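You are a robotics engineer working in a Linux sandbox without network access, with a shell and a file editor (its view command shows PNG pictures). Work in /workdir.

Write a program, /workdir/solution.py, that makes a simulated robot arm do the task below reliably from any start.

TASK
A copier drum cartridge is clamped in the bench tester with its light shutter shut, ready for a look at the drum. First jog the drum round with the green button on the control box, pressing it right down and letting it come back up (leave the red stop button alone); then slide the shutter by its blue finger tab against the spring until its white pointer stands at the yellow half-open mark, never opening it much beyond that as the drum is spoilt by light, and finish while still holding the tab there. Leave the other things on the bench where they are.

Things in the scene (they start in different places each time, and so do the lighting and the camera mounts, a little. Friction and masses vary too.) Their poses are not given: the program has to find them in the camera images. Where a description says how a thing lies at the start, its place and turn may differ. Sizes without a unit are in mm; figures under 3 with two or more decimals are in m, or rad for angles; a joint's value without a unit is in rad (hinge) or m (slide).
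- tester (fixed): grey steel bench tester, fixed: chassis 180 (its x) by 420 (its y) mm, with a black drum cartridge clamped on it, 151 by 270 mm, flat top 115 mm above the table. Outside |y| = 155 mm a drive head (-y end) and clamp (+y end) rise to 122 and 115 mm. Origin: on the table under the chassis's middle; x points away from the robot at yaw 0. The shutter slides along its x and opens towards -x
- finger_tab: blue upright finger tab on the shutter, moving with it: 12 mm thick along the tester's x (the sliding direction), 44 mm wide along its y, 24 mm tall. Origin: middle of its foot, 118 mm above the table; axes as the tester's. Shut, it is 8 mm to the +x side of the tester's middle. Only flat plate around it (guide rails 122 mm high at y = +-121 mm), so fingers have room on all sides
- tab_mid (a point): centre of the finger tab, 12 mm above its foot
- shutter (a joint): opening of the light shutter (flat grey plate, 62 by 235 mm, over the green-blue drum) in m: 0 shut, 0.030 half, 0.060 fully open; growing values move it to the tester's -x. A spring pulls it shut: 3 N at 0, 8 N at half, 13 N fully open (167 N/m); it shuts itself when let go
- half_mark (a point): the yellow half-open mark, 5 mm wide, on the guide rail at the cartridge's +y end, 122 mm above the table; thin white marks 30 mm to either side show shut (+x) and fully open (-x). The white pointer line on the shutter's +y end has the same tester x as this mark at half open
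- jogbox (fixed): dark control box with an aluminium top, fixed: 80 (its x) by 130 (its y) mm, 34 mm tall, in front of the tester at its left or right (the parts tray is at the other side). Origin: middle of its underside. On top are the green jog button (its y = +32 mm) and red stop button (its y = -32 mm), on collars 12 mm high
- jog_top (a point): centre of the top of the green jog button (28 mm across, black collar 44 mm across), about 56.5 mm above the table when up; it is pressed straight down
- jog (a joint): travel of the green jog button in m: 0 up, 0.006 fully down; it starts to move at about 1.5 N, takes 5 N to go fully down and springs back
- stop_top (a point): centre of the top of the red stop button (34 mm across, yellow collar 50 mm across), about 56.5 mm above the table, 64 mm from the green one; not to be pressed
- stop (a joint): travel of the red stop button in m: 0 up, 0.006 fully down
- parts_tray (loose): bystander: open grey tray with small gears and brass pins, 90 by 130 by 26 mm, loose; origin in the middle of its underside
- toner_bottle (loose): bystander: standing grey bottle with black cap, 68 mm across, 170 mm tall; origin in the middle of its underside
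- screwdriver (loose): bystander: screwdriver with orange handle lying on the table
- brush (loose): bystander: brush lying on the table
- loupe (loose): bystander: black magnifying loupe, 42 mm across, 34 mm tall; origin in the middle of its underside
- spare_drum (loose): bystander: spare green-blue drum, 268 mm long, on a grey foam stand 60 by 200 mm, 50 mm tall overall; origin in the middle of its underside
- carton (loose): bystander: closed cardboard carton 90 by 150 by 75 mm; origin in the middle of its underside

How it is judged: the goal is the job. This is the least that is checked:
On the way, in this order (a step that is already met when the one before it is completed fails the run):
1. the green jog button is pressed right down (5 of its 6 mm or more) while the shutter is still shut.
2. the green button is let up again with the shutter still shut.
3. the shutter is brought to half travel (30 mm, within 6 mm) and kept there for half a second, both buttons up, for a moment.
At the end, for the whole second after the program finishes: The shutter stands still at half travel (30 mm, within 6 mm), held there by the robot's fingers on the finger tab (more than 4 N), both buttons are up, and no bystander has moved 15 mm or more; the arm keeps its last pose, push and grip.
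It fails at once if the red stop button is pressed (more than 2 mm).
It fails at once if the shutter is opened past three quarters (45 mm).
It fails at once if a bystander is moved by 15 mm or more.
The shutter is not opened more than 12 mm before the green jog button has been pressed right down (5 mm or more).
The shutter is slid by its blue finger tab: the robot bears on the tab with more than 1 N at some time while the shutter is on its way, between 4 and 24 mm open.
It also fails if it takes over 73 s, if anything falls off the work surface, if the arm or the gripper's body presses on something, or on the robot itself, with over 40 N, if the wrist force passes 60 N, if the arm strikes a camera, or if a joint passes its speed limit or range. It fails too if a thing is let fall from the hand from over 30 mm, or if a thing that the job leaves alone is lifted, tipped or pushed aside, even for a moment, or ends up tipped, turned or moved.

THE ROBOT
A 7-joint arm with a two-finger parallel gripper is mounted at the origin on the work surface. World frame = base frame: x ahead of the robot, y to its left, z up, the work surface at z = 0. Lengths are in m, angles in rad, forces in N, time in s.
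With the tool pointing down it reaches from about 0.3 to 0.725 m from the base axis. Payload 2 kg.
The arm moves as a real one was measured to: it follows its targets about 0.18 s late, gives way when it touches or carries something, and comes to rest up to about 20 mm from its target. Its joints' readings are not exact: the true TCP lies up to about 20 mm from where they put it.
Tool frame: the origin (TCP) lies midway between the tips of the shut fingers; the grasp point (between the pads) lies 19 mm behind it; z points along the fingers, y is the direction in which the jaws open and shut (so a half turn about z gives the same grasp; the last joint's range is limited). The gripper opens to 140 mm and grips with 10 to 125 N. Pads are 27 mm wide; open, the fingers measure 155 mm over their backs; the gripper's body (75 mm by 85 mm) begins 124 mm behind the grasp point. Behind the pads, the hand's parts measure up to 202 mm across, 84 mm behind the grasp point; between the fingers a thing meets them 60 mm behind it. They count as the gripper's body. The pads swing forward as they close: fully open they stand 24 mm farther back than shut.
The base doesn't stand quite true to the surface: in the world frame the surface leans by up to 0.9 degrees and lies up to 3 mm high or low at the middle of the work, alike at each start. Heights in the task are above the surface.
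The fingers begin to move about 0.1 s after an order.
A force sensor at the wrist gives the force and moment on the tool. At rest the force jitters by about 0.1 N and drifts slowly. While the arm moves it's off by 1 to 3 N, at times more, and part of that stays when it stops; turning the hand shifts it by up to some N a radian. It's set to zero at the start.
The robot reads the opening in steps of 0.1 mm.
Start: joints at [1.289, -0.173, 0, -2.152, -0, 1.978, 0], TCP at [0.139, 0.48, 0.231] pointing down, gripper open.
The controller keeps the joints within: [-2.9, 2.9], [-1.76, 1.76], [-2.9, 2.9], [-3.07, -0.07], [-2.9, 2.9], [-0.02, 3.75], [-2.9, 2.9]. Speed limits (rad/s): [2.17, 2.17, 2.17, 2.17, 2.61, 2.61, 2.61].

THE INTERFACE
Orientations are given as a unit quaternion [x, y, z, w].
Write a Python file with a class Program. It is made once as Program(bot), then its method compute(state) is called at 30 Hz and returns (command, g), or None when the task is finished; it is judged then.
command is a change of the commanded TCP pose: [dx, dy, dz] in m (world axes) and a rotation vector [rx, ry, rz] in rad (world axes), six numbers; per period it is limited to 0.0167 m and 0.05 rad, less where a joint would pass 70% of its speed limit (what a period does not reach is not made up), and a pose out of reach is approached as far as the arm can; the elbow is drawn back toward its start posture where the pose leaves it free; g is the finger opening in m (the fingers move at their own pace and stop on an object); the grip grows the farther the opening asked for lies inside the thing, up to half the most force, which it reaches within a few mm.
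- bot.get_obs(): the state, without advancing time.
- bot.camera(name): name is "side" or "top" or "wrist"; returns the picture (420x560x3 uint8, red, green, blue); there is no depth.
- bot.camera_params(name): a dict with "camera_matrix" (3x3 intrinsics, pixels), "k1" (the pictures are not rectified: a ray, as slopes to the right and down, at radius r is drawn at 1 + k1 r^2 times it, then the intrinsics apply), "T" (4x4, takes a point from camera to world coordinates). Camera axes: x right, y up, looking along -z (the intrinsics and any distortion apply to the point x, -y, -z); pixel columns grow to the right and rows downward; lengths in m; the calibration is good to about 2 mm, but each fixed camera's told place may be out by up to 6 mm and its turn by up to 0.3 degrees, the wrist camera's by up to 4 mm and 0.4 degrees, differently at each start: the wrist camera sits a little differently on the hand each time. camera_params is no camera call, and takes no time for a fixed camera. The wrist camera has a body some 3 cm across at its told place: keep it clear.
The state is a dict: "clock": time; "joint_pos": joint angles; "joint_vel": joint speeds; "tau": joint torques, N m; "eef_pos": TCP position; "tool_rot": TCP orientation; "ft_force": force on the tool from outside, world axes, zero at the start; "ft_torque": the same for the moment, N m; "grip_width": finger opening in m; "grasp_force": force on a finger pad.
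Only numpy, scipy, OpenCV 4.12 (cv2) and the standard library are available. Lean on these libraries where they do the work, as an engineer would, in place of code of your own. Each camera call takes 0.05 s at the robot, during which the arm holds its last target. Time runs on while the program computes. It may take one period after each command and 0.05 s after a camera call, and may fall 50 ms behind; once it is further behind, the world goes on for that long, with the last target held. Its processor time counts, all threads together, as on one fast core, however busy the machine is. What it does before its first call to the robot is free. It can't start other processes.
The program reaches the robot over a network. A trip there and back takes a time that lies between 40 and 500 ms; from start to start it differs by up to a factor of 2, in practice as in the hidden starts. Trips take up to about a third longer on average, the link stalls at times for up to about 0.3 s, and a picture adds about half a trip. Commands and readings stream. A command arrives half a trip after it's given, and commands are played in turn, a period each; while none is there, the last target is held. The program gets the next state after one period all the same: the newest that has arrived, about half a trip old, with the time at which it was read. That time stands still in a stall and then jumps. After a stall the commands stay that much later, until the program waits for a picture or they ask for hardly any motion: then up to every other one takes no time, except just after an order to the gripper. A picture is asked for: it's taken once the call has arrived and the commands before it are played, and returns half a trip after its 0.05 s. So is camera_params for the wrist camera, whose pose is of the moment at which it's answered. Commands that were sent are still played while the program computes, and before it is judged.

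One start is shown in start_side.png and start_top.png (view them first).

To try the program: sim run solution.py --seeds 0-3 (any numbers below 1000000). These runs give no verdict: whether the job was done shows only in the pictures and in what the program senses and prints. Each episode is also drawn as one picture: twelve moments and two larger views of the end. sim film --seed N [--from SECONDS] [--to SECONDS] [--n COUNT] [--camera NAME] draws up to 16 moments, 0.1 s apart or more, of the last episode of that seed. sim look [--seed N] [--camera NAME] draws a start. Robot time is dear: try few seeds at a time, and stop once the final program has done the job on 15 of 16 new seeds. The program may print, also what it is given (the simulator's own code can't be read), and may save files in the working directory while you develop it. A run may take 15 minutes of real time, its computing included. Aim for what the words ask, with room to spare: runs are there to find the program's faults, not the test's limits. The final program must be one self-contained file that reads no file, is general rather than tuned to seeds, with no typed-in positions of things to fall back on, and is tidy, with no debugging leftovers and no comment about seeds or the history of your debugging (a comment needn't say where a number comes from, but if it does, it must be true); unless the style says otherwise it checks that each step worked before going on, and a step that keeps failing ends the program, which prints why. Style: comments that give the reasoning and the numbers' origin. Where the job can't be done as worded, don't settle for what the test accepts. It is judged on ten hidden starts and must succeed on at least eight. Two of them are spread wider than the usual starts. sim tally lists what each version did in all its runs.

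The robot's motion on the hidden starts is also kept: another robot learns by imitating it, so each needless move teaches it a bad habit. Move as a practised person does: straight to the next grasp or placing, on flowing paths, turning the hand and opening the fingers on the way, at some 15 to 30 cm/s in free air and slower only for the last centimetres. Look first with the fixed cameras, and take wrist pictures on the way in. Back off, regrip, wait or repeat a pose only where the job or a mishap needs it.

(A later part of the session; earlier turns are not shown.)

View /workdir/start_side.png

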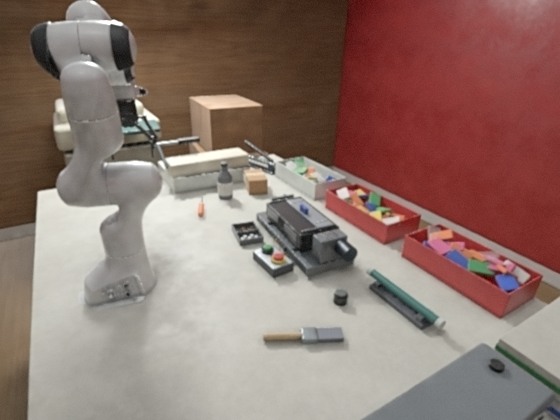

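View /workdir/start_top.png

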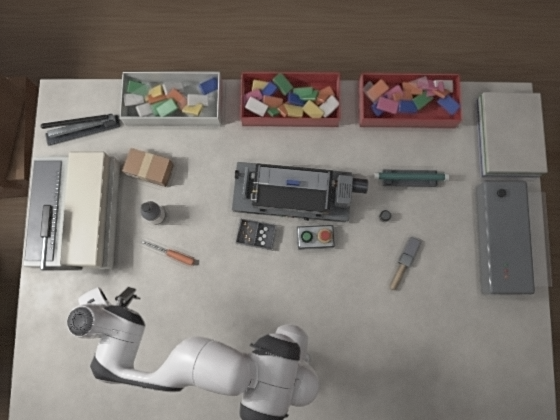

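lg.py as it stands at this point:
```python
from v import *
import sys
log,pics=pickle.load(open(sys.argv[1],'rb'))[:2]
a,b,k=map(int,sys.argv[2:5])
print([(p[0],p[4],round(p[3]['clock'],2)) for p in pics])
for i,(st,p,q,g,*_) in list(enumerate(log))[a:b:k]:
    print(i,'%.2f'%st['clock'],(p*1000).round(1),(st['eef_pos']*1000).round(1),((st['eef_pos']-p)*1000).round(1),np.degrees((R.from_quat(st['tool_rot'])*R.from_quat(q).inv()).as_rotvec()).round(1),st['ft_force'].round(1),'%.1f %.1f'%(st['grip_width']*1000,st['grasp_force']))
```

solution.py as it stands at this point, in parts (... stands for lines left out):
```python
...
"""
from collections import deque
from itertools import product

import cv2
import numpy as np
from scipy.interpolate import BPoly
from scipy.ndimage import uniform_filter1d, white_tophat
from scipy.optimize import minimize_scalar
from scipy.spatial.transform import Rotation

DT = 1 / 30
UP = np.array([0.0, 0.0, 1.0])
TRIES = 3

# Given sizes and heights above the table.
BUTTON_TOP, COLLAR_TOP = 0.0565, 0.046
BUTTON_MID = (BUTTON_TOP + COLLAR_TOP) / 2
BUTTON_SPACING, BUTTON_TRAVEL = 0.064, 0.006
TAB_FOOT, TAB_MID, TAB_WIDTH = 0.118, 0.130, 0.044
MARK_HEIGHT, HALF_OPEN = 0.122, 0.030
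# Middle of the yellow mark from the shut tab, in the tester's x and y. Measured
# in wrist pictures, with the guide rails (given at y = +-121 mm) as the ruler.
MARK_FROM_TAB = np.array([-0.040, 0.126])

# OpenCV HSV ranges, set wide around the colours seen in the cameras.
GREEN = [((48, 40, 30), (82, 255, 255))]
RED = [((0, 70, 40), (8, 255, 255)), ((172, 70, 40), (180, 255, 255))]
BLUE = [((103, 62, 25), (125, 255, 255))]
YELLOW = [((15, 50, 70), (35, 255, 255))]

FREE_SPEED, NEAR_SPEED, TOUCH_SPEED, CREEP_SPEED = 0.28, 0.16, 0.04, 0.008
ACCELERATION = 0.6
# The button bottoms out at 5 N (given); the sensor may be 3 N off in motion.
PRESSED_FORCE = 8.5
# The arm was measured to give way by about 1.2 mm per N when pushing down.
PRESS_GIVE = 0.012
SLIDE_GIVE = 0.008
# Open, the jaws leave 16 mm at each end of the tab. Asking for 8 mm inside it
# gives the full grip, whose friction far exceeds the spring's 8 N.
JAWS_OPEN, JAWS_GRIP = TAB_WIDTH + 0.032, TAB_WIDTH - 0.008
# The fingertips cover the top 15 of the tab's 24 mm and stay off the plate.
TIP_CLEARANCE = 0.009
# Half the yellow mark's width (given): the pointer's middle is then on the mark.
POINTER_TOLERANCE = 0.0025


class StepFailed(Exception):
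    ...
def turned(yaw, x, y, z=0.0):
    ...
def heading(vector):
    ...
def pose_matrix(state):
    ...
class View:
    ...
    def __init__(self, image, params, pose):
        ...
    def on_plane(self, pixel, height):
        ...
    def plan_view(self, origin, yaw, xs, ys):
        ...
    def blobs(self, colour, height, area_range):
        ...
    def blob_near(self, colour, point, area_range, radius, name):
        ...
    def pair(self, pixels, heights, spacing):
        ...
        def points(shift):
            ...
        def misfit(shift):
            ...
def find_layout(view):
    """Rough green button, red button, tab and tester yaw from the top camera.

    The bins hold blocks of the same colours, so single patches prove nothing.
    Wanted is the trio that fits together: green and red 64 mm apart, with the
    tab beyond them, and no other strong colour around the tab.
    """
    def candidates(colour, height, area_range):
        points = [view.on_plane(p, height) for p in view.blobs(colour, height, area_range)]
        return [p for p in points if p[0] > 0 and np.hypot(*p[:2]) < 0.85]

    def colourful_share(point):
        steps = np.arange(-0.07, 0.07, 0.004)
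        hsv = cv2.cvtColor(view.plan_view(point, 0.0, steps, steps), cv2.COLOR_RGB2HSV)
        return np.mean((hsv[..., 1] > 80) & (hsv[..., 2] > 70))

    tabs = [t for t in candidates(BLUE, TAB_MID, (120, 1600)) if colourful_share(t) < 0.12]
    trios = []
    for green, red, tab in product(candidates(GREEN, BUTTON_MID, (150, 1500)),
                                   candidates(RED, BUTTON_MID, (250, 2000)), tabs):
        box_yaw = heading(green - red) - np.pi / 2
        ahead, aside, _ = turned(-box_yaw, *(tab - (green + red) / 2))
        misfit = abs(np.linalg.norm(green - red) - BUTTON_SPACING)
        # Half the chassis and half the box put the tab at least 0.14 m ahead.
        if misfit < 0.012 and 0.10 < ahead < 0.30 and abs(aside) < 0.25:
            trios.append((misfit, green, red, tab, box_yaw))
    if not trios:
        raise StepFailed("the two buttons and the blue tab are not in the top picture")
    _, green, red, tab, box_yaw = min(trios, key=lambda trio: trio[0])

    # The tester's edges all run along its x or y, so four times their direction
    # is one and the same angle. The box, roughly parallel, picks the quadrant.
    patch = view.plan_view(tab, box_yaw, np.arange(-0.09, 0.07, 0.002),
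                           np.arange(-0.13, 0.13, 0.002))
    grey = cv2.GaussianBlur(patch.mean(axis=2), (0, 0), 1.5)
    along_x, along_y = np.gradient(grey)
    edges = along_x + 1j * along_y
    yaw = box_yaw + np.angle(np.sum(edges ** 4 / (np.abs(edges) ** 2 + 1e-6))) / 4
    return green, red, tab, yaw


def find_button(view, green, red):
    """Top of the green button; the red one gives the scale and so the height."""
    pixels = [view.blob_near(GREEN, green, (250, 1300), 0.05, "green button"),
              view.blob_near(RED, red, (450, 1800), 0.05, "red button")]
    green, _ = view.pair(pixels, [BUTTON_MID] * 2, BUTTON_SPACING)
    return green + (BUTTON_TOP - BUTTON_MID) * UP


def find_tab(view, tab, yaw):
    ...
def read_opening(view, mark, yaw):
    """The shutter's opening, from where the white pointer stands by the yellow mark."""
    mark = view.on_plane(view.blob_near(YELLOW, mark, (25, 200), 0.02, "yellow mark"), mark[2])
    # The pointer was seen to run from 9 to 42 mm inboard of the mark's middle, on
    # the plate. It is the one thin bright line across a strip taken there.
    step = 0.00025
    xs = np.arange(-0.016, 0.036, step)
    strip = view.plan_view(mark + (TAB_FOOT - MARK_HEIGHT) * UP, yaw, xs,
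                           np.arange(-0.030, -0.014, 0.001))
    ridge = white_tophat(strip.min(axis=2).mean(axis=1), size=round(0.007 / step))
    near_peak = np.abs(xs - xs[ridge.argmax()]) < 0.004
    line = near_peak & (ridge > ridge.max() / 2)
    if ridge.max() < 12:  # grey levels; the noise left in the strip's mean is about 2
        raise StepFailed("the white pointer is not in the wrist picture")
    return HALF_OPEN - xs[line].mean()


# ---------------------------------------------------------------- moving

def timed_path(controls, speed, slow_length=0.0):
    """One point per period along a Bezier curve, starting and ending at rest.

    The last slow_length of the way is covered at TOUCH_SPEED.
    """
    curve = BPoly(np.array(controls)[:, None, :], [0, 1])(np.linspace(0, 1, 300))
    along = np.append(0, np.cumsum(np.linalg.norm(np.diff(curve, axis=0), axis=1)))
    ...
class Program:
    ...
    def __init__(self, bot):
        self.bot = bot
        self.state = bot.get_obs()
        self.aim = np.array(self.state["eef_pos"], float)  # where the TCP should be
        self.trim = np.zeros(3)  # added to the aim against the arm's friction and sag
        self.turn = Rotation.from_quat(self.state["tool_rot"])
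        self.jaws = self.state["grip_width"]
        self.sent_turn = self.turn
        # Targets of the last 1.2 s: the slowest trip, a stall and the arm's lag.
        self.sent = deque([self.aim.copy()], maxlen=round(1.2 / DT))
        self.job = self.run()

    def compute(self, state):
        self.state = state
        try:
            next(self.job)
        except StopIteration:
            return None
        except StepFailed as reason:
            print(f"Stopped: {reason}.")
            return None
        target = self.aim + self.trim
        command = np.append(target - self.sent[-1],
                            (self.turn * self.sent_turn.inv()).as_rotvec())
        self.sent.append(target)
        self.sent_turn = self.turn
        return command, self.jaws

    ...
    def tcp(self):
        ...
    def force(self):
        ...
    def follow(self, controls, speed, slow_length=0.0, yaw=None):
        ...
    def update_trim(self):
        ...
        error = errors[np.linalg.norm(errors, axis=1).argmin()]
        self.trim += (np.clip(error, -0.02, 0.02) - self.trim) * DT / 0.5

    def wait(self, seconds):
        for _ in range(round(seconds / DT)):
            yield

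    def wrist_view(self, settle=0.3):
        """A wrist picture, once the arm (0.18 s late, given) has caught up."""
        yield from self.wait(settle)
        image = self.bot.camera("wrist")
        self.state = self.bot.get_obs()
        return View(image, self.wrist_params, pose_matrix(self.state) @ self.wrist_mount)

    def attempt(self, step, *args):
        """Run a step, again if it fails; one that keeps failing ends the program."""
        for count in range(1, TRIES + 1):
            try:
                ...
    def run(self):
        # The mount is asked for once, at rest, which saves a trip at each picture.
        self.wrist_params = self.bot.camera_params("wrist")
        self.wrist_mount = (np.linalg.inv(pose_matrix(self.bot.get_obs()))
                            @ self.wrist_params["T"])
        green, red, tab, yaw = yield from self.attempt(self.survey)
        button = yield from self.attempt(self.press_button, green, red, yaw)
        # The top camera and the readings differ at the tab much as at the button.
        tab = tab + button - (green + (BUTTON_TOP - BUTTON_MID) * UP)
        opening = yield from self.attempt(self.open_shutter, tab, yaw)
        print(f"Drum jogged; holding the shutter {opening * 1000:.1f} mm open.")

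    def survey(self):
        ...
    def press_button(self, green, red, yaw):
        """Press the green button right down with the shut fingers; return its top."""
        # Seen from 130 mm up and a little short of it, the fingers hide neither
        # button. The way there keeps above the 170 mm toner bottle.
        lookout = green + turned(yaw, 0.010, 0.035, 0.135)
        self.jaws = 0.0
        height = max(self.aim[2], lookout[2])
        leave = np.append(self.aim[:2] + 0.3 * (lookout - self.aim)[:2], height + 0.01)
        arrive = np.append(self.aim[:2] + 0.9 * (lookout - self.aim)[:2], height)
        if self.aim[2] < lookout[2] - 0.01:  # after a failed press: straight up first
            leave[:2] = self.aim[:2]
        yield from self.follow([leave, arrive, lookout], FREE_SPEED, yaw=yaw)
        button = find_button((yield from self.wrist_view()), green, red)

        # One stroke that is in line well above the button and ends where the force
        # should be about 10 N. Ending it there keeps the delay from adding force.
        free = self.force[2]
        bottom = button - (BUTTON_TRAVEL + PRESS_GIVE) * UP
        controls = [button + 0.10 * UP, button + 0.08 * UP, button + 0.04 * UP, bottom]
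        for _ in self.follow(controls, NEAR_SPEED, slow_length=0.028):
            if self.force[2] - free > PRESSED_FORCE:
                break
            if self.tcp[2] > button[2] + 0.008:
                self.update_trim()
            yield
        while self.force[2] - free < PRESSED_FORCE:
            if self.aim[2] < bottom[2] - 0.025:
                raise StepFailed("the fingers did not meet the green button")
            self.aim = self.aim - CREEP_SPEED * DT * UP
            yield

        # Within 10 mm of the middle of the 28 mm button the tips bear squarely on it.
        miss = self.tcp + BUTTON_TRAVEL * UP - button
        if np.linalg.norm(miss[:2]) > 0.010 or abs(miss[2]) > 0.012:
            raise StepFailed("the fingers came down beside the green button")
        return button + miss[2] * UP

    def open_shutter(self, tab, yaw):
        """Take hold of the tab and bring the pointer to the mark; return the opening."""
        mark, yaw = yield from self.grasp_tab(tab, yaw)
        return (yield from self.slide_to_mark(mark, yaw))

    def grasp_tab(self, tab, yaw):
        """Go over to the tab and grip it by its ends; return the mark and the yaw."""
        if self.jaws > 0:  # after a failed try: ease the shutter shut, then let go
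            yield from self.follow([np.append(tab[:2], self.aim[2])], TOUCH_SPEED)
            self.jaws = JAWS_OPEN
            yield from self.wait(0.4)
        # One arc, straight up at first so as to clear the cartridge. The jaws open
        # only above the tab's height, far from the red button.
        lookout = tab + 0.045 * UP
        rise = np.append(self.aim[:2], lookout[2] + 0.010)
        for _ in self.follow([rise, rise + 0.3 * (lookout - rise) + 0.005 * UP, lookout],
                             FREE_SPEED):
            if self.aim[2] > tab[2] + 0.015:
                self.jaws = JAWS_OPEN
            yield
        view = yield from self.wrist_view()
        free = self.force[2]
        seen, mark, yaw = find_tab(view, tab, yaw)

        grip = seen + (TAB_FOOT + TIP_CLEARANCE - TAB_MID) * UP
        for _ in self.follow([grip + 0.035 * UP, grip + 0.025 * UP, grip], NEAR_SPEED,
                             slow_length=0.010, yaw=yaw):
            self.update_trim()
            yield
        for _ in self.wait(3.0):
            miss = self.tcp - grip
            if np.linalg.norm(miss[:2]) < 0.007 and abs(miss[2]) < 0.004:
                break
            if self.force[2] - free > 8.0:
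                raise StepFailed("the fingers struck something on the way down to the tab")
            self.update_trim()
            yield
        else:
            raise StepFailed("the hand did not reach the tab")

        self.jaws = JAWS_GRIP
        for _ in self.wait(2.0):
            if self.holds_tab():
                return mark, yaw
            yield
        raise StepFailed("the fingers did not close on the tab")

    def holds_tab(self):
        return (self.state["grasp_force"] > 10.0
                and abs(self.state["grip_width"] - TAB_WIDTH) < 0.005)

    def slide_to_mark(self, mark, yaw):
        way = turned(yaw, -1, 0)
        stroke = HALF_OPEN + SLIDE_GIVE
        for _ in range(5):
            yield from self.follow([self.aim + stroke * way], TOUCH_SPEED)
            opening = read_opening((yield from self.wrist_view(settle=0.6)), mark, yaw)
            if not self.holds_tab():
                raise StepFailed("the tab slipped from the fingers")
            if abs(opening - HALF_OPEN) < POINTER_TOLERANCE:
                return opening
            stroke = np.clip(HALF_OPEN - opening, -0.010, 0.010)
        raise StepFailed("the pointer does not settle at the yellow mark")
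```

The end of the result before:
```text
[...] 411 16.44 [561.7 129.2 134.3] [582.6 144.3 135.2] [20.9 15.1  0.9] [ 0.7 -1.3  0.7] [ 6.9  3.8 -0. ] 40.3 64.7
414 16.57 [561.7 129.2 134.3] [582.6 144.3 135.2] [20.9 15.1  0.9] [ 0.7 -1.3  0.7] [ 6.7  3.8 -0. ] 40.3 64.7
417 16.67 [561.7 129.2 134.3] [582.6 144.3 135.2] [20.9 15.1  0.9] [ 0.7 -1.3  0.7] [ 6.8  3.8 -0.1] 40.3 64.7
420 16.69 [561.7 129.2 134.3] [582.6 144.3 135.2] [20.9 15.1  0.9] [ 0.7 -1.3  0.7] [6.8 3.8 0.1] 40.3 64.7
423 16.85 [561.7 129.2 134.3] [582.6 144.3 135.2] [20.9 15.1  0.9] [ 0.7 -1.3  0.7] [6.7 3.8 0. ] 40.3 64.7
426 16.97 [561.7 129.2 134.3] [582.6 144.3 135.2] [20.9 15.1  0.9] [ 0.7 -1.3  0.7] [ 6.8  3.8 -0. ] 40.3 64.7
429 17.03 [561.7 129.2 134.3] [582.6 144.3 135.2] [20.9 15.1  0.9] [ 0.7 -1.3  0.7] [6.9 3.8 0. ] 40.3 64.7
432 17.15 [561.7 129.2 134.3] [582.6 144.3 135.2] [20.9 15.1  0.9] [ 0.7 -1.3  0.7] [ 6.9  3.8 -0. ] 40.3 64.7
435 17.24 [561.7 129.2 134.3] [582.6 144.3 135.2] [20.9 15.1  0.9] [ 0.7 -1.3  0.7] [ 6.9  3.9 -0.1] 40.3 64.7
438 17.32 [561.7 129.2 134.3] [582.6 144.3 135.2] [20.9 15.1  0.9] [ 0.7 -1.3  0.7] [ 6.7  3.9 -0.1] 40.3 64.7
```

```bash
cd /workdir; cat > pv.py <<'E'
import pickle,sys,cv2,numpy as np
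rows=[]
for f in sys.argv[1:]:
    log,pics,ev=pickle.load(open(f,'rb'))
    rows.append(np.hstack([pics[i][1] for i in (1,2,-1)]))
cv2.imwrite('a.png',np.vstack(rows)[...,::-1])
E
python3 pv.py d/r_00[0-2].pkl; python3 lg.py d/r_001.pkl 125 200 4;python3 lg.py d/r_002.pkl 130 200 4
```

View /workdir/a.png

View /workdir/pics/film_13_1.png

```text
[('find_layout', 1, 0.17), ('find_button', 84, 3.83), ('find_tab', 228, 9.12), ('read_opening', 332, 12.97), ('read_opening', 364, 14.42), ('read_opening', 395, 15.91), ('read_opening', 422, 17.23), ('read_opening', 457, 18.38)]
125 5.22 [481.9  53.7  61.2] [481.3  48.8  90.3] [-0.7 -4.9 29.1] [-1.   0.4 -0.6] [ 1.1 -1.3 -0.5] 0.0 0.0
129 5.34 [482.   53.6  56.1] [479.8  49.4  77. ] [-2.2 -4.2 20.9] [-1.1  0.6 -0.5] [ 0.1 -0.4 -0.8] 0.0 0.0
133 5.47 [482.   53.6  50.9] [479.4  50.1  70.3] [-2.6 -3.5 19.4] [-1.2  0.7 -0.5] [ 0.2 -0.6 -0.2] 0.0 0.0
137 5.58 [482.   53.6  48.4] [479.5  50.7  67.4] [-2.5 -3.  19. ] [-1.1  0.7 -0.5] [ 0.1 -0.5  0.1] 0.0 0.0
141 5.75 [482.   53.6  47.6] [479.5  50.9  62.9] [-2.5 -2.8 15.3] [-1.1  0.5 -0.6] [ 0.5 -0.9  0.4] 0.0 0.0
145 5.88 [482.   53.6  46.5] [479.5  50.9  59.5] [-2.5 -2.7 13. ] [-1.   0.5 -0.5] [-0.3 -0.8  3.1] -0.0 1.5
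149 6.02 [482.   53.6  45.4] [479.5  51.   57.1] [-2.5 -2.6 11.7] [-1.   0.5 -0.5] [-0.9 -0.5  4.2] -0.0 2.2
153 6.15 [482.   53.6  44.4] [479.5  51.   56.4] [-2.5 -2.6 12. ] [-1.   0.5 -0.5] [-1.  -0.6  4.4] -0.0 2.3
157 6.23 [482.   53.6  43.3] [479.5  51.   56.3] [-2.5 -2.6 13. ] [-0.9  0.5 -0.5] [-1.2 -0.7  4.7] -0.0 2.4
161 6.42 [482.   53.6  42.2] [479.5  51.   56.2] [-2.5 -2.6 14. ] [-0.9  0.5 -0.6] [-1.5 -0.6  5.9] -0.0 3.1
165 6.54 [482.   53.6  41.2] [479.5  51.   56.2] [-2.5 -2.6 15. ] [-0.9  0.5 -0.6] [-1.9 -0.7  6.9] -0.0 3.5
169 6.66 [482.   53.6  40.1] [479.5  51.   56.2] [-2.5 -2.6 16.1] [-0.9  0.5 -0.6] [-2.1 -0.7  7.8] -0.0 3.9
173 6.78 [482.   53.6  40.2] [479.5  51.   56.2] [-2.5 -2.6 15.9] [-0.9  0.5 -0.6] [-2.4 -0.7  8.6] -0.0 4.3
177 6.93 [482.1  53.6  47.4] [479.6  51.   56.1] [-2.5 -2.6  8.7] [-0.9  0.4 -0.6] [-2.7 -0.8  9.6] -0.0 4.8
181 7.08 [482.7  53.6  65.1] [479.6  51.   56.1] [-3.1 -2.6 -9. ] [-0.9  0.4 -0.6] [-3.  -0.8 10.5] 0.0 5.3
185 7.22 [485.3  53.5  93.3] [479.6  51.   56.1] [ -5.7  -2.5 -37.3] [-0.9  0.4 -0.6] [-3.3 -0.8 11.1] 0.0 5.6
189 7.34 [493.5  53.1 128.3] [479.6  51.   56.1] [-13.9  -2.1 -72.2] [-0.9  0.4 -0.6] [-3.1 -0.9 10.9] 0.0 5.5
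193 7.48 [512.3  52.2 159.7] [479.9  51.   56.6] [ -32.5   -1.1 -103. ] [-0.9  0.4 -0.6] [-3.6 -0.9  3.9] -0.0 2.3
197 7.62 [543.5  50.7 178.3] [480.3  51.   63. ] [ -63.2    0.4 -115.4] [-0.8  0.3 -0.6] [-1.3 -0.9 -2.3] -0.0 0.1
[('find_layout', 1, 0.2), ('find_button', 100, 4.33), ('find_tab', 237, 9.57), ('read_opening', 341, 13.45), ('read_opening', 373, 14.99), ('read_opening', 404, 16.48), ('read_opening', 431, 17.77), ('read_opening', 466, 18.92)]
130 5.41 [ 541.2 -109.8   78.7] [530.5 -95.4 168.2] [-10.7  14.4  89.5] [-0.4  0.3 -0.6] [-1.1  0.7  0.7] 0.0 0.0
134 5.53 [ 540.8 -109.2   71.8] [ 533.3 -106.4  152.3] [-7.5  2.9 80.4] [-0.5  0.3 -0.7] [-1.1 -0.7  0.8] 0.0 0.0
138 5.66 [ 540.2 -108.7   66.1] [ 535.1 -111.3  131.5] [-5.1 -2.6 65.4] [-0.6  0.4 -0.7] [-0.4 -0.8 -0.7] 0.0 0.0
142 5.80 [ 539.6 -108.6   61.1] [ 536.4 -111.8  106.8] [-3.2 -3.2 45.8] [-0.6  0.6 -0.7] [ 0.3 -0.2 -0.4] 0.0 0.0
146 5.89 [ 539.2 -108.7   56. ] [ 536.8 -111.4   92.3] [-2.3 -2.7 36.4] [-0.7  0.7 -0.6] [ 0.5 -1.2 -0.4] 0.0 0.0
150 6.03 [ 539.  -108.9   50.6] [ 536.6 -111.4   76.2] [-2.3 -2.5 25.6] [-0.8  1.  -0.6] [-0.6  0.3 -0.1] 0.0 0.0
154 6.20 [ 538.9 -109.    47.4] [ 536.6 -111.3   67.8] [-2.3 -2.3 20.4] [-0.8  1.1 -0.6] [ 0.3 -0.  -0.4] 0.0 0.0
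158 6.34 [ 538.9 -109.    46.5] [ 536.4 -110.9   64.1] [-2.5 -2.  17.6] [-0.7  1.  -0.6] [ 0.1 -0.  -0.1] 0.0 0.0
162 6.46 [ 538.9 -109.    45.4] [ 536.  -110.8   61. ] [-2.9 -1.8 15.6] [-0.7  0.9 -0.6] [-0.5  0.1  1.7] 0.0 0.8
166 6.59 [ 538.9 -109.    44.3] [ 536.  -110.7   58.2] [-2.9 -1.8 13.8] [-0.7  0.8 -0.6] [-0.9 -0.2  3.1] 0.0 1.6
170 6.72 [ 538.9 -109.    43.3] [ 536.1 -110.7   56.2] [-2.9 -1.7 12.9] [-0.6  0.7 -0.6] [-0.8  0.1  3.9] 0.0 2.1
174 6.87 [ 538.9 -109.    42.2] [ 536.1 -110.7   55.5] [-2.9 -1.7 13.3] [-0.5  0.7 -0.7] [-1.  -0.4  4.9] 0.0 2.3
178 7.01 [ 538.9 -109.    41.1] [ 536.1 -110.7   55.2] [-2.9 -1.7 14.1] [-0.4  0.6 -0.7] [-1.7 -0.4  6.9] 0.0 3.4
182 7.12 [ 538.9 -109.    41.3] [ 536.  -110.7   55.1] [-2.9 -1.7 13.8] [-0.3  0.6 -0.8] [-2.6 -0.4 10.4] 0.0 5.1
186 7.22 [ 539.  -108.9   48.5] [ 536.  -110.7   55. ] [-2.9 -1.8  6.6] [-0.2  0.6 -0.8] [-3.  -0.4 11.1] 0.0 5.4
190 7.38 [ 539.5 -108.7   66.1] [ 536.  -110.7   55. ] [ -3.5  -2.  -11.2] [-0.1  0.6 -0.9] [-3.4 -0.6 11.8] 0.0 5.8
194 7.53 [ 542.  -107.6   94.3] [ 536.  -110.7   55. ] [ -5.9  -3.1 -39.4] [-0.   0.6 -0.9] [-3.7 -0.8 12.7] 0.0 6.2
198 7.67 [ 549.6 -104.2  129.3] [ 536.1 -110.7   55. ] [-13.5  -6.5 -74.3] [ 0.1  0.6 -1. ] [-3.7 -0.9 11.9] 0.0 5.8
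```

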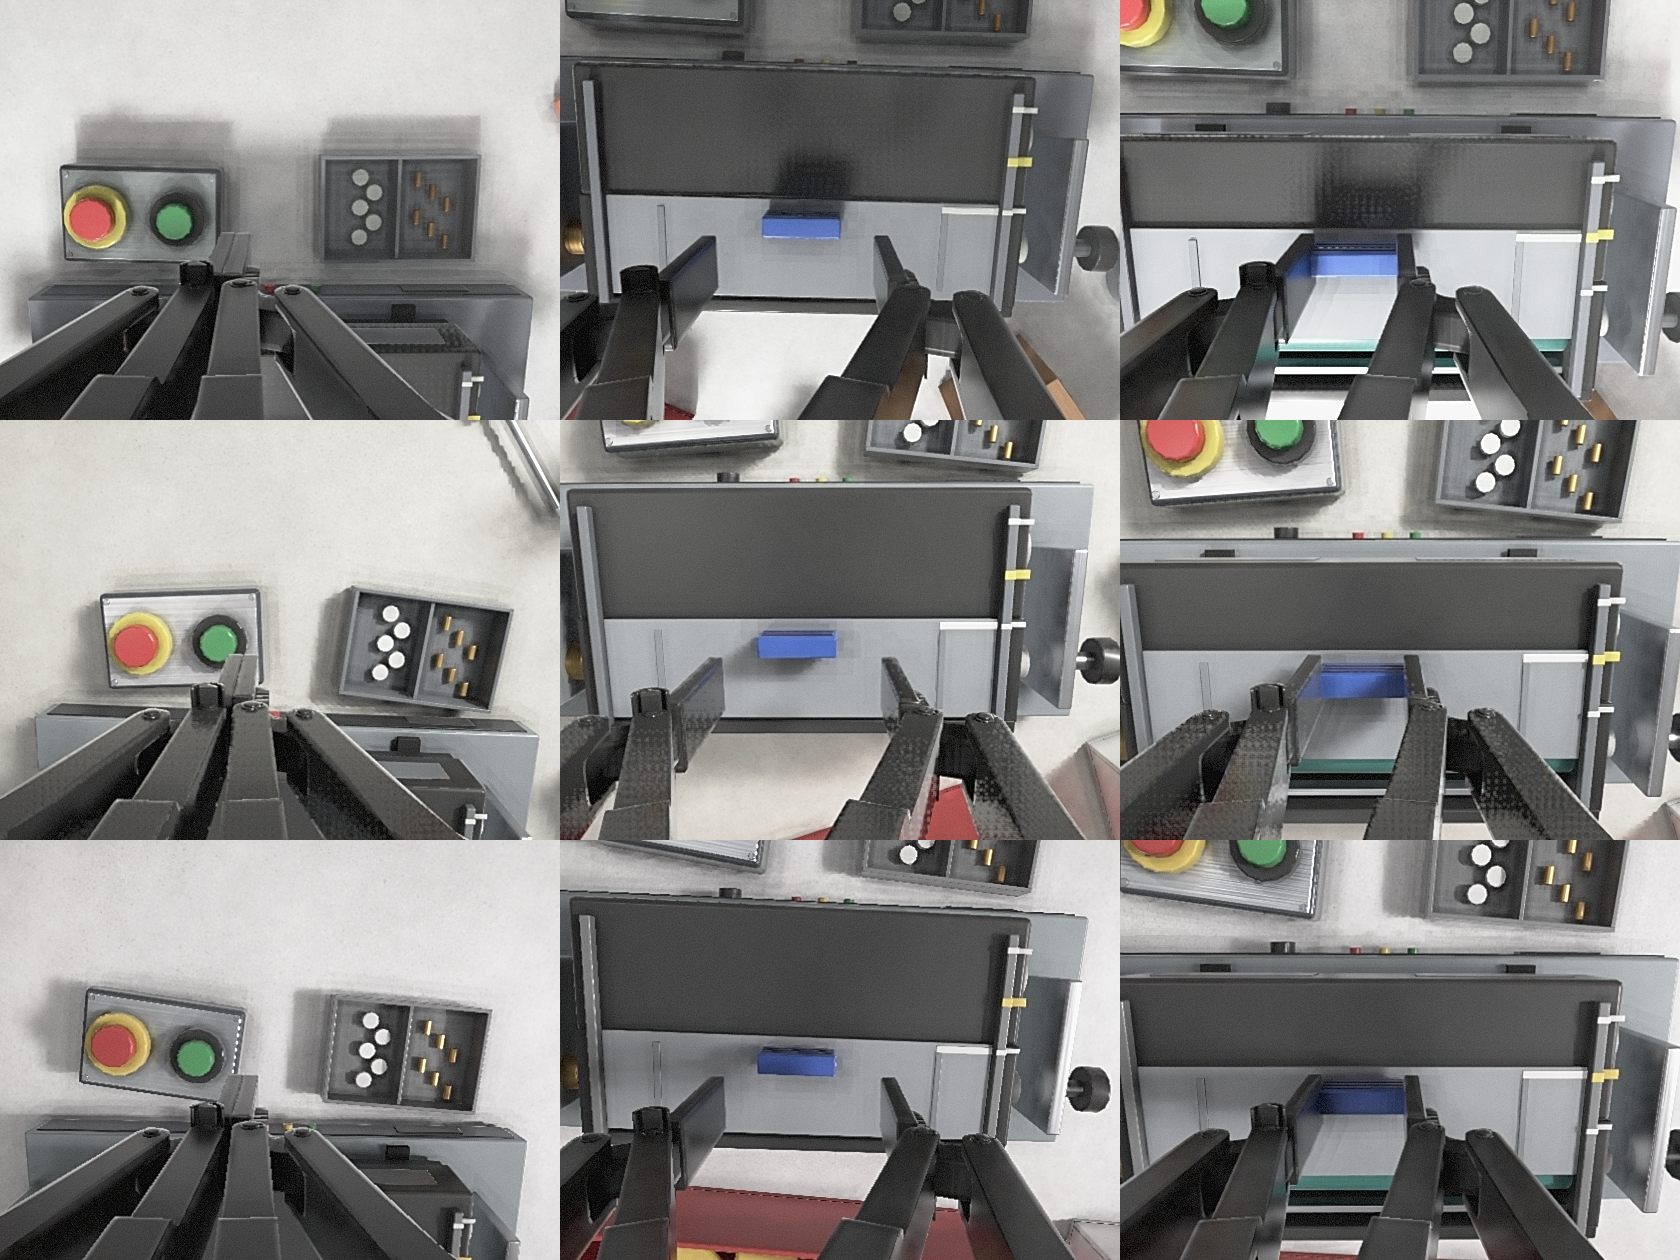

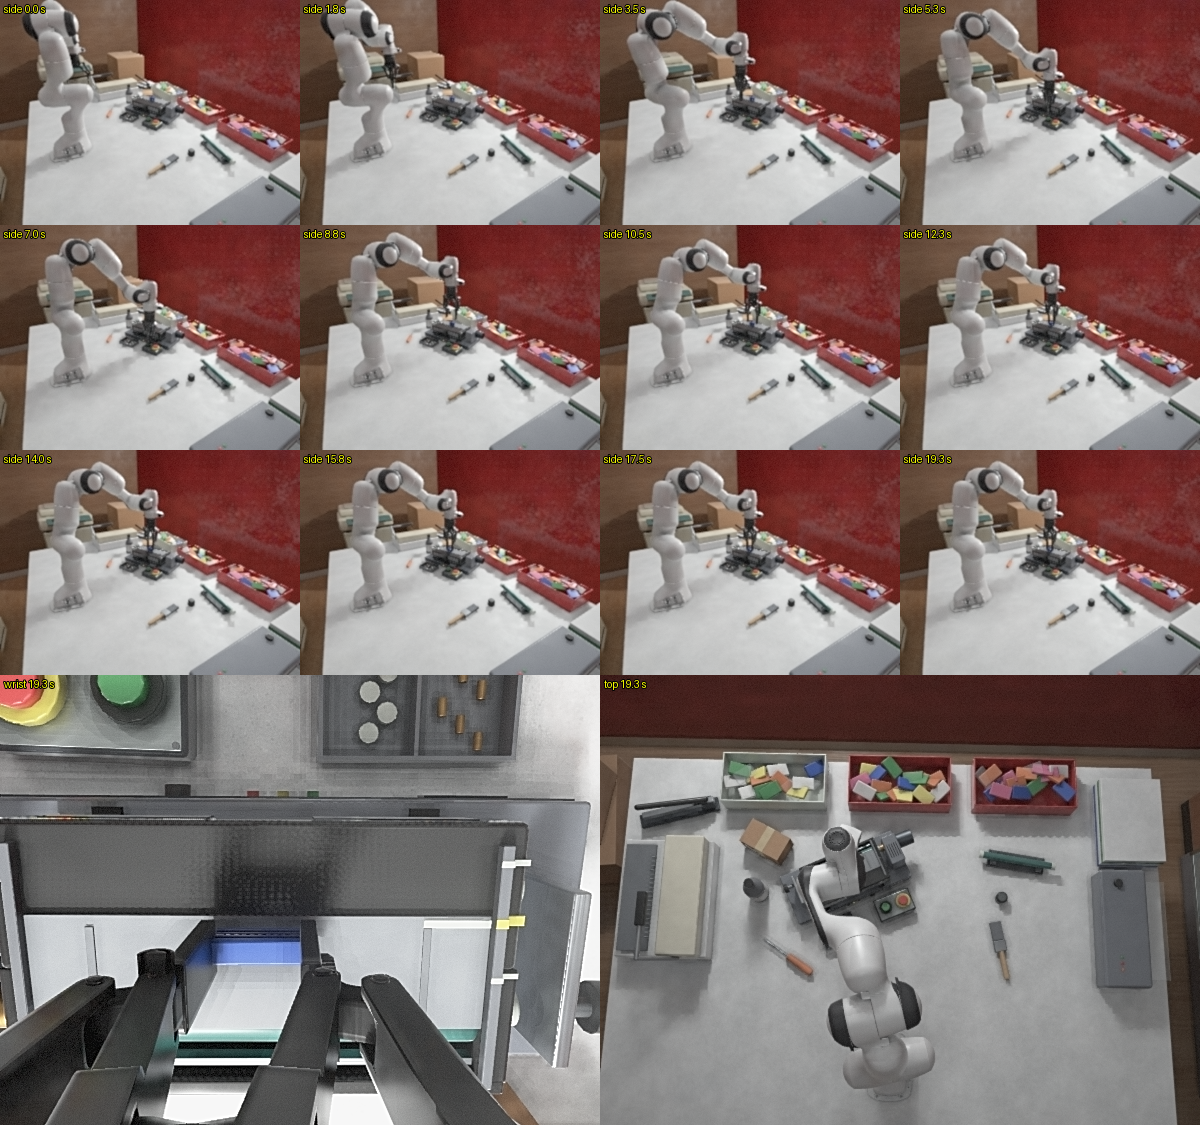

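```bash
cd /workdir; cat > sm.py <<'E'
import numpy as np
def sim(trip,dead,g,win,tau,stall=None,vm=45,G=.72):
    c=0;C=[0]*60;X=[0]*60;x=0;xf=0;H=[(-9,0)];extra=0;clock=0;out=[];m=0
    for k in range(300):
        t=k/30
        if stall and stall<t<stall+.3: extra+=1
        else: clock=t; m=X[-1-int(trip*15)]
        old=[s for tt,s in H if tt<=clock-win][-1]
        e=30-m-G*(c-old)
        if m>29: break
        c+=np.clip(e/G/tau,0,vm)/30; H.append((clock,c)); C.append(c)
        u=C[-1-int(trip*15)-extra-5]; xf+=(u-xf)*.25; x=max(x,g*(xf-dead)); X.append(x); out.append(x)
    for k in range(40):
        C.append(c);u=C[-1-int(trip*15)-extra-5]; xf+=(u-xf)*.25; x=max(x,g*(xf-dead)); out.append(x)
    return t,x,np.round(np.diff(out[::6])*5).astype(int)
for win,tau in((.9,.25),(.75,.3),(.65,.35)):
    print(win,tau)
    for a in((.17,18,.7,None),(.3,18,.7,None),(.5,18,.7,None),(.3,18,.7,1.),(.5,10,.8,.9),(.2,28,.6,None)):
        t,x,v=sim(*a[:3],win,tau,a[3]);print(a,'%.1f s %.1f'%(t,x),v[:24])
E
python3 sm.py
cat > e.py <<'E'
import pickle,glob,numpy as np
from solution import *
np.set_printoptions(precision=1,suppress=True,linewidth=220)
for f in sorted(glob.glob('d/r_*')):
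    log,pics,ev=pickle.load(open(f,'rb'))
    t,mark,yaw=[e for e in ev if e[0]=='find_tab'][-1][1]
    for p in (pics[2],pics[-1]):
        v=View(p[1],p[2],p[2]['T'])
        m=v.on_plane(v.blob_near(YELLOW,mark,(25,200),.02,''),mark[2]);xs=np.arange(-.016,.036,.00025)
        pr=v.plan_view(m-.004*UP,yaw,xs,np.arange(-.03,-.014,.001)).mean(axis=(1,2))
        i=np.argmax(np.gradient(uniform_filter1d(pr,6)));print(f,p[0],xs[i]*1000,pr[i-12:i+32:2].astype(int))
E
python3 e.py
```

```text
0.9 0.25
(0.17, 18, 0.7, None) 4.2 s 29.7 [ 0  0  0 16 30 17  5  7 15 20 10  2  0  2  8  7  2  0  0  1  2  2  0  0]
(0.3, 18, 0.7, None) 3.7 s 29.2 [ 0  0  0  5 31 24 15  9  8 13 12  8  3  0  2  5  6  3  1  0  0  0  0  0]
(0.5, 18, 0.7, None) 3.5 s 29.5 [ 0  0  0  0 21 29 19 21 17 11  9  3  4  4  3  3  1  1  1  0  0  0  0]
(0.3, 18, 0.7, 1.0) 3.5 s 29.9 [ 0  0  0  5 31 13  9 14  9 11 18 16 11  5  1  1  1  2  2  1  0  0  0  0]
(0.5, 10, 0.8, 0.9) 2.5 s 34.2 [ 0  0  0 20 28  8 25 24 15 10 16 16  8  2  0  0  0  0]
(0.2, 28, 0.6, None) 5.2 s 29.5 [ 0  0  0  0  6 19 17 17 15 14  8  6  7  7  7  4  2  2  3  4  3  1  0  0]
0.75 0.3
(0.17, 18, 0.7, None) 4.0 s 29.5 [ 0  0  0 16 29 22 14 11 12 11  8  4  3  5  5  3  1  1  2  2  1  0  0  0]
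(0.3, 18, 0.7, None) 3.6 s 29.5 [ 0  0  0  5 31 26 23 15 11  7  7  6  5  3  2  2  2  1  1  0  0  0  0  0]
(0.5, 18, 0.7, None) 2.7 s 30.0 [ 0  0  0  0 21 28 26 27 21 12  6  4  3  1  1  0  0  0  0]
(0.3, 18, 0.7, 1.0) 2.6 s 30.9 [ 0  0  0  5 31 12  9 21 17 14 17 15  9  2  1  0  0  0  0]
(0.5, 10, 0.8, 0.9) 2.3 s 38.4 [ 0  0  0 20 28  8 24 27 23 16 18 17  9  2  0  0  0]
(0.2, 28, 0.6, None) 4.6 s 29.4 [ 0  0  0  0  5 22 23 20 15  9  8  9  8  6  3  3  3  3  2  1  1  1  1  1]
0.65 0.35
(0.17, 18, 0.7, None) 3.6 s 29.4 [ 0  0  0 16 29 26 18 12 10  9  7  5  3  3  3  2  1  1  1  0  0  0  0  0]
(0.3, 18, 0.7, None) 3.1 s 29.6 [ 0  0  0  5 30 29 26 18 11  7  6  5  3  2  2  1  1  0  0  0  0  0]
(0.5, 18, 0.7, None) 2.3 s 31.7 [ 0  0  0  0 21 29 29 29 23 14  8  4  1  0  0  0  0  0]
(0.3, 18, 0.7, 1.0) 2.5 s 32.7 [ 0  0  0  5 30 12 11 25 20 16 18 17  6  2  1  0  0  0]
(0.5, 10, 0.8, 0.9) 2.2 s 41.1 [ 0  0  0 20 28  8 24 31 26 19 19 21  7  1  0  0  0]
(0.2, 28, 0.6, None) 4.2 s 29.4 [ 0  0  0  0  5 25 25 22 15 10  9  9  7  5  4  3  3  2  1  1  1  1  0  0]
d/r_000.pkl find_tab 26.50000000000004 [ 65  56  51  48  48  65  99 129 140 136 146 182 205 215 217 216 218 227 206 171 151 153]
d/r_000.pkl read_opening -1.4999999999999876 [ 87  88  86  81  75  98 135 174 190 174 181 239 253 248 246 245 246 249 245 227 216 215]
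d/r_001.pkl find_tab 26.50000000000004 [ 72  71  63  46  37  72 142 203 195 188 229 252 248 244 242 243 245 244 230 194 173 173]
d/r_001.pkl read_opening -2.7499999999999885 [ 72  71  68  62  59  83 165 206 188 184 237 251 246 243 242 242 245 245 230 187 173 178]
d/r_002.pkl find_tab 26.75000000000004 [ 69  64  52  36  28  59 132 165 167 164 201 231 234 231 230 231 234 233 203 170 158 161]
d/r_002.pkl read_opening -3.249999999999989 [ 76  73  70  67  59  65 128 175 180 165 182 238 243 238 236 237 240 243 219 185 171 173]
```

```bash
cd /workdir; python3 - <<'E'
s=open('solution.py').read()
def rep(a,b):
    global s
    assert s.count(a)==1,(s.count(a),a); s=s.replace(a,b)
def between(a,b,new):
    global s
    i=s.index(a); j=s.index(b,i) if b else len(s); s=s[:i]+new+s[j:]
rep("import uniform_filter1d, white_tophat","import gaussian_filter1d, uniform_filter1d")
between("BUTTON_TOP, COLLAR_TOP","TAB_FOOT,","BUTTON_TOP, BUTTON_SPACING, BUTTON_TRAVEL = 0.0565, 0.064, 0.006\n")
rep("""MARK_FROM_TAB = np.array([-0.040, 0.126])
""","""MARK_FROM_TAB = np.array([-0.040, 0.126])
# The pointer runs along the plate's leading edge, this far behind it (measured in
# wrist pictures of the shut shutter).
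POINTER_FROM_EDGE = 0.0034
""")
between("# The arm was measured to give","# The fingertips cover",'''# Measured: the arm pushes down with about 10 N when its target is this far below it.
PRESS_GIVE = 0.017
# Measured: once it has broken away, the shutter moves about this share of what the
# target moves; the rest is the arm giving way to the growing spring force.
SLIDE_SHARE = 0.72
# Open, the jaws leave 16 mm at each end of the tab. Asking for 4 mm inside it gives
# a grip of some 50 N, whose friction far exceeds the spring's 8 N.
JAWS_OPEN, JAWS_GRIP = TAB_WIDTH + 0.032, TAB_WIDTH - 0.004
''')
rep("""    green, _ = view.pair(pixels, [BUTTON_MID] * 2, BUTTON_SPACING)
    return green + (BUTTON_TOP - BUTTON_MID) * UP
""","""    return view.pair(pixels, [BUTTON_TOP] * 2, BUTTON_SPACING)[0]
""")
rep("tab + button - (green + (BUTTON_TOP - BUTTON_MID) * UP)","tab + button - green")
s=s.replace("BUTTON_MID","BUTTON_TOP")
between("    # The pointer was seen","\n\n# ---------------------------------------------------------------- moving",'''    # Glare can turn the plate as white as the pointer, but both stay far brighter
    # than the black cartridge. So the step up at the plate's edge is looked for, in
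    # a strip across the pointer (seen 9 to 42 mm inboard of the mark's middle).
    step = 0.00025
    xs = np.arange(-0.020, 0.034, step)
    strip = view.plan_view(mark + (TAB_FOOT - MARK_HEIGHT) * UP, yaw, xs,
                           np.arange(-0.030, -0.014, 0.001))
    # In logarithms the step out of the black outweighs the one from grey to white.
    profile = np.log(strip.mean(axis=(1, 2)) + 30)
    rise = gaussian_filter1d(profile, 0.0007 / step, order=1)
    edge = rise.argmax()
    if rise[edge] < 0.03:  # as from a step of about a quarter in brightness
        raise StepFailed("the shutter's pointer is not in the wrist picture")
    return HALF_OPEN - (xs[edge] + POINTER_FROM_EDGE)
''')
rep('''    def wrist_view(self, settle=0.3):
        """A wrist picture, once the arm (0.18 s late, given) has caught up."""
        yield from self.wait(settle)
        image = self.bot.camera("wrist")
        self.state = self.bot.get_obs()
''','''    def wrist_view(self):
        """A wrist picture, once the arm (0.18 s late, given) has caught up."""
        yield from self.wait(0.3)
        asked = self.state["clock"]
        image = self.bot.camera("wrist")
        self.state = self.bot.get_obs()
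        # Given: a picture takes one and a half trips and 0.05 s.
        self.trip = np.clip((self.state["clock"] - asked - 0.05) / 1.5, 0.04, 0.5)
''')
rep("""        self.sent_turn = self.turn
        # Targets""","""        self.sent_turn = self.turn
        self.trip = 0.5  # the network's longest (given), until a picture has timed it
        # Targets""")
rep("turned(yaw, 0.010, 0.035, 0.135)","turned(yaw, 0.015, 0.035, 0.130)")
rep("slow_length=0.028","slow_length=0.032")
rep("abs(miss[2]) > 0.012","abs(miss[2]) > 0.010")
rep("""        return (yield from self.slide_to_mark(mark, yaw))
""","""        shut = self.aim
        try:
            return (yield from self.slide_to_mark(mark, yaw))
        except StepFailed:  # ease the shutter shut rather than let it snap
            yield from self.follow([shut], TOUCH_SPEED)
            raise
""")
rep("""        if self.jaws > 0:  # after a failed try: ease the shutter shut, then let go
            yield from self.follow([np.append(tab[:2], self.aim[2])], TOUCH_SPEED)
""","""        if self.jaws == JAWS_GRIP:  # after a failed try: let go before lifting
""")
between("    def holds_tab(self)",None,'''    def holds_tab(self):
        # The pads give, so the opening reads a few mm less than the tab's width.
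        return (self.state["grasp_force"] > 10.0
                and -0.006 < self.state["grip_width"] - TAB_WIDTH < 0.003)

    def slide_to_mark(self, mark, yaw):
        """Slide by the arm's readings, check by the pointer, and correct if need be."""
        opening = 0.0
        for _ in range(TRIES):
            left = HALF_OPEN - opening
            yield from self.slide(turned(yaw, -np.sign(left), 0), abs(left))
            opening = read_opening((yield from self.wrist_view()), mark, yaw)
            if abs(opening - HALF_OPEN) < POINTER_TOLERANCE and self.holds_tab():
                return opening
        raise StepFailed("the pointer does not settle at the yellow mark")

    def slide(self, way, distance):
        """Move the held tab this far in one stroke that slows down into its end.

        The arm gives way by some 30 mm here (measured), so the aim is pushed on
        until the hand itself has gone the distance. What has been ordered but cannot
        show in the readings yet counts as done, so the delay causes no overshoot.
        """
        start, start_aim = self.tcp, self.aim
        delay = self.trip + 0.5  # the arm's lag and settling come on top of the trip
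        pushed, orders = 0.0, [(-np.inf, 0.0)]
        for _ in self.wait(8.0):
            moved = (self.tcp - start) @ way
            if moved > distance - 0.001:  # the last millimetre is already on its way
                return
            if not self.holds_tab():
                raise StepFailed("the tab slipped from the fingers")
            if abs(self.force @ way) > 20.0:  # the spring never takes over 13 N (given)
                raise StepFailed("the shutter is jammed")
            clock = self.state["clock"]
            shown = max(length for time, length in orders if time <= clock - delay)
            left = distance + 0.001 - moved - SLIDE_SHARE * (pushed - shown)
            pushed += np.clip(left / 0.3, 0.0, SLIDE_SPEED) * DT
            orders.append((clock, pushed))
            self.aim = start_aim + pushed * way
            yield
        raise StepFailed("the shutter does not follow the hand")
''')
rep("""FREE_SPEED, NEAR_SPEED, TOUCH_SPEED, CREEP_SPEED = 0.28, 0.16, 0.04, 0.008
ACCELERATION = 0.6
""","""# Brisk in free air, slow where the fingers touch something, creeping when feeling on.
FREE_SPEED, NEAR_SPEED, ACCELERATION = 0.28, 0.16, 0.6
TOUCH_SPEED, SLIDE_SPEED, CREEP_SPEED = 0.04, 0.045, 0.008
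""")
open('solution.py','w').write(s)
E
cat > e.py <<'E'
import pickle,glob,numpy as np
from solution import *
for f in sorted(glob.glob('d/r_*')):
    log,pics,ev=pickle.load(open(f,'rb'))
    t,mark,yaw=[e for e in ev if e[0]=='find_tab'][-1][1]
    print(f,[round(1000*read_opening(View(p[1],p[2],p[2]['T']),mark,yaw),1) for p in pics[2:]])
E
python3 e.py
cat >> wrap.py <<'E'
E
python3 - <<'E'
s=open('/workdir/wrap.py').read()
s=s.replace("        n='d/r_","""        L=[l[0] for l in _log]; i=int(np.argmin([x['eef_pos'][2] for x in L])); b=[e[1] for e in _ev if e[0]=='find_button']
        if b: print('press miss',(L[i]['eef_pos']+[0,0,.006]-b[-1])*1000,'Fmax %.1f'%max(x['ft_force'][2] for x in L[:i+20]),'trip %.2f'%s.trip)
        G=[x for x in L[i+30:] if x['grasp_force']>10]
        if G and t:
            w=turned(t[-1][1][2],-1,0); tr=[(x['eef_pos']-G[0]['eef_pos'])@w*1000 for x in G]
            print('grip miss',turned(-t[-1][1][2],*(G[0]['eef_pos']-t[-1][1][0]+[0,0,.003]))*1000,'travel max %.1f end %.1f'%(max(tr),tr[-1]),np.round(tr[:130:7]).astype(int))
        n='d/r_""")
open('/workdir/wrap.py','w').write(s)
E
cat solution.py wrap.py > dev.py; sim run dev.py --seeds 4-7
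```

```text
d/r_000.pkl [np.float64(0.3), np.float64(14.8), np.float64(21.6), np.float64(28.1), np.float64(28.1)]
d/r_001.pkl [np.float64(0.3), np.float64(14.8), np.float64(21.6), np.float64(27.6), np.float64(29.6), np.float64(29.6)]
d/r_002.pkl [np.float64(0.1), np.float64(14.8), np.float64(21.6), np.float64(27.8), np.float64(29.8), np.float64(29.8)]
seed 4: ran (17.81 s)
  peaks (forces smoothed over 0.04 s; joint_speed as a share of its limit): {'wrist_N': 17.85, 'joint_speed': 0.37}
  printed:
      0.2 find_layout [array([487.6, -96. ,  56.5]), array([ 487.5, -162.1,   56.5]), array([642.4, -21.1, 130. ]), np.float64(60.2)] tcp [139.  480.1 229. ] F [ 0.1 -0.  -0.1]
      4.3 find_button [array([ 502.1, -107.9,   58.4])] tcp [492.5 -60.9 184.2] F [ 0.4  0.3 -0.1]
      8.8 find_tab [array([655.9, -33.7, 131.6]), array([609.4,  90. , 123.6]), np.float64(52.5)] tcp [663.7 -32.8 174.4] F [ 0.3  0.2 -0.2]
     14.8 read_opening [np.float64(29.3)] tcp [622.3 -34.1 129.7] F [ 8.8  0.6 -0. ]
    Drum jogged; holding the shutter 29.3 mm open.
    end 14.7833
     15.9 read_opening [np.float64(29.3)] tcp [622.3 -34.1 129.7] F [8.8 0.6 0. ]
    press miss [1.7 0.4 2.4] Fmax 17.4 trip 0.27
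    grip miss [-3.6  0.9  1.3] travel max 30.0 end 29.9 [ 0  0  0  0  2  6 13 17 20 22 24 26 27 28 28 29 29 30 30]
    d/r_005.pkl grip 0.041676 45.10582135641016
seed 5: ran (19.37 s)
  peaks (forces smoothed over 0.04 s; joint_speed as a share of its limit): {'wrist_N': 19.42, 'joint_speed': 0.28}
  printed:
      0.4 find_layout [array([460.4, 252.2,  56.5]), array([452.2, 189.7,  56.5]), array([629.8, 125. , 130. ]), np.float64(8.7)] tcp [139.  480.1 229. ] F [-0.1 -0.  -0. ]
      4.0 find_button [array([472. , 253.3,  59.1])] tcp [470.7 280.8 183.6] F [ 0.1 -0.4  0.2]
      9.0 find_tab [array([637.9, 120.5, 137.1]), array([600.1, 247.1, 129.1]), np.float64(-17.2)] tcp [644.7 128.  178. ] F [ 0.2 -0.3  0.2]
     16.0 read_opening [np.float64(28.6)] tcp [603.6 119.5 134.9] F [ 8.4 -1.5 -0. ]
    Drum jogged; holding the shutter 28.6 mm open.
    end 15.9667
     17.2 read_opening [np.float64(28.6)] tcp [603.6 119.5 134.9] F [ 8.4 -1.3  0. ]
    press miss [ 0.5 -1.4  4.9] Fmax 18.4 trip 0.44
    grip miss [-4.4 -1.9  1.3] travel max 29.9 end 29.9 [ 0  0  0  0  0  3 10 13 16 18 21 23 25 26 27 28 28 29 29]
    d/r_006.pkl grip 0.041538 42.46659815311432
seed 6: ran (16.67 s)
  peaks (forces smoothed over 0.04 s; joint_speed as a share of its limit): {'wrist_N': 14.91, 'joint_speed': 0.26}
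  printed:
      0.1 find_layout [array([441.9, 177.9,  56.5]), array([439. , 114.9,  56.5]), array([598.5,  41.4, 130. ]), np.float64(-3.1)] tcp [139.  480.1 229. ] F [ 0.1 -0.   0. ]
      3.5 find_button [array([454.8, 179.2,  64.8])] tcp [451.3 207.  184. ] F [ 0.1 -0.4  0. ]
      7.9 find_tab [array([607. ,  35.1, 140.1]), array([570.7, 162.2, 132.1]), np.float64(-29.2)] tcp [615.2  43.9 176.4] F [0.  0.1 0.4]
     13.7 read_opening [np.float64(29.1)] tcp [572.6  34.8 138.9] F [ 8.4 -1.9 -0.6]
    Drum jogged; holding the shutter 29.1 mm open.
    end 13.6833
     14.8 read_opening [np.float64(29.1)] tcp [572.6  34.8 138.9] F [ 8.4 -1.8 -0.6]
    press miss [ 0.2  0.4 -1.6] Fmax 15.8 trip 0.31
    grip miss [-4.3 -1.9  1.8] travel max 30.1 end 30.1 [ 0  0  0  1  2  9 13 17 21 23 25 27 28 28 29 29 30 30 30]
    d/r_003.pkl grip 0.0414 39.01853621006012
seed 7: ran (17.62 s)
  peaks (forces smoothed over 0.04 s; joint_speed as a share of its limit): {'wrist_N': 15.71, 'joint_speed': 0.43}
  printed:
      0.2 find_layout [array([514.3, -13.7,  56.5]), array([530.1, -77.9,  56.5]), array([669.4,  76.5, 130. ]), np.float64(130.4)] tcp [139.  480.1 229. ] F [-0.  -0.1 -0. ]
      4.2 find_button [array([524.5, -21.2,  62.9])] tcp [517.   20.6 184. ] F [-0.3 -0.5 -0.1]
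      8.9 find_tab [array([679.1,  66. , 138.2]), array([624.6, 186.4, 130.2]), np.float64(117.5)] tcp [685.9  70.9 176.2] F [ 0.1 -0.3 -0.1]
     14.6 read_opening [np.float64(29.3)] tcp [644.9  63.8 136.4] F [ 8.3  0.5 -0.1]
    Drum jogged; holding the shutter 29.3 mm open.
    end 14.5917
     15.8 read_opening [np.float64(29.3)] tcp [644.9  63.8 136.4] F [ 8.2  0.4 -0.2]
    press miss [ 1.3  1.2 -1.4] Fmax 15.4 trip 0.30
    grip miss [-3.9  1.5  1. ] travel max 30.3 end 30.3 [ 0  0  0  0  0  5  8 12 17 21 25 27 28 29 30 30 30 30 30]
    d/r_004.pkl grip 0.041538 41.12226071069017
seed 4 drawn, picture: /workdir/pics/film_17_4.png
seed 5 drawn, picture: /workdir/pics/film_17_5.png
seed 6 drawn, picture: /workdir/pics/film_17_6.png
seed 7 drawn, picture: /workdir/pics/film_17_7.png
4 run
```

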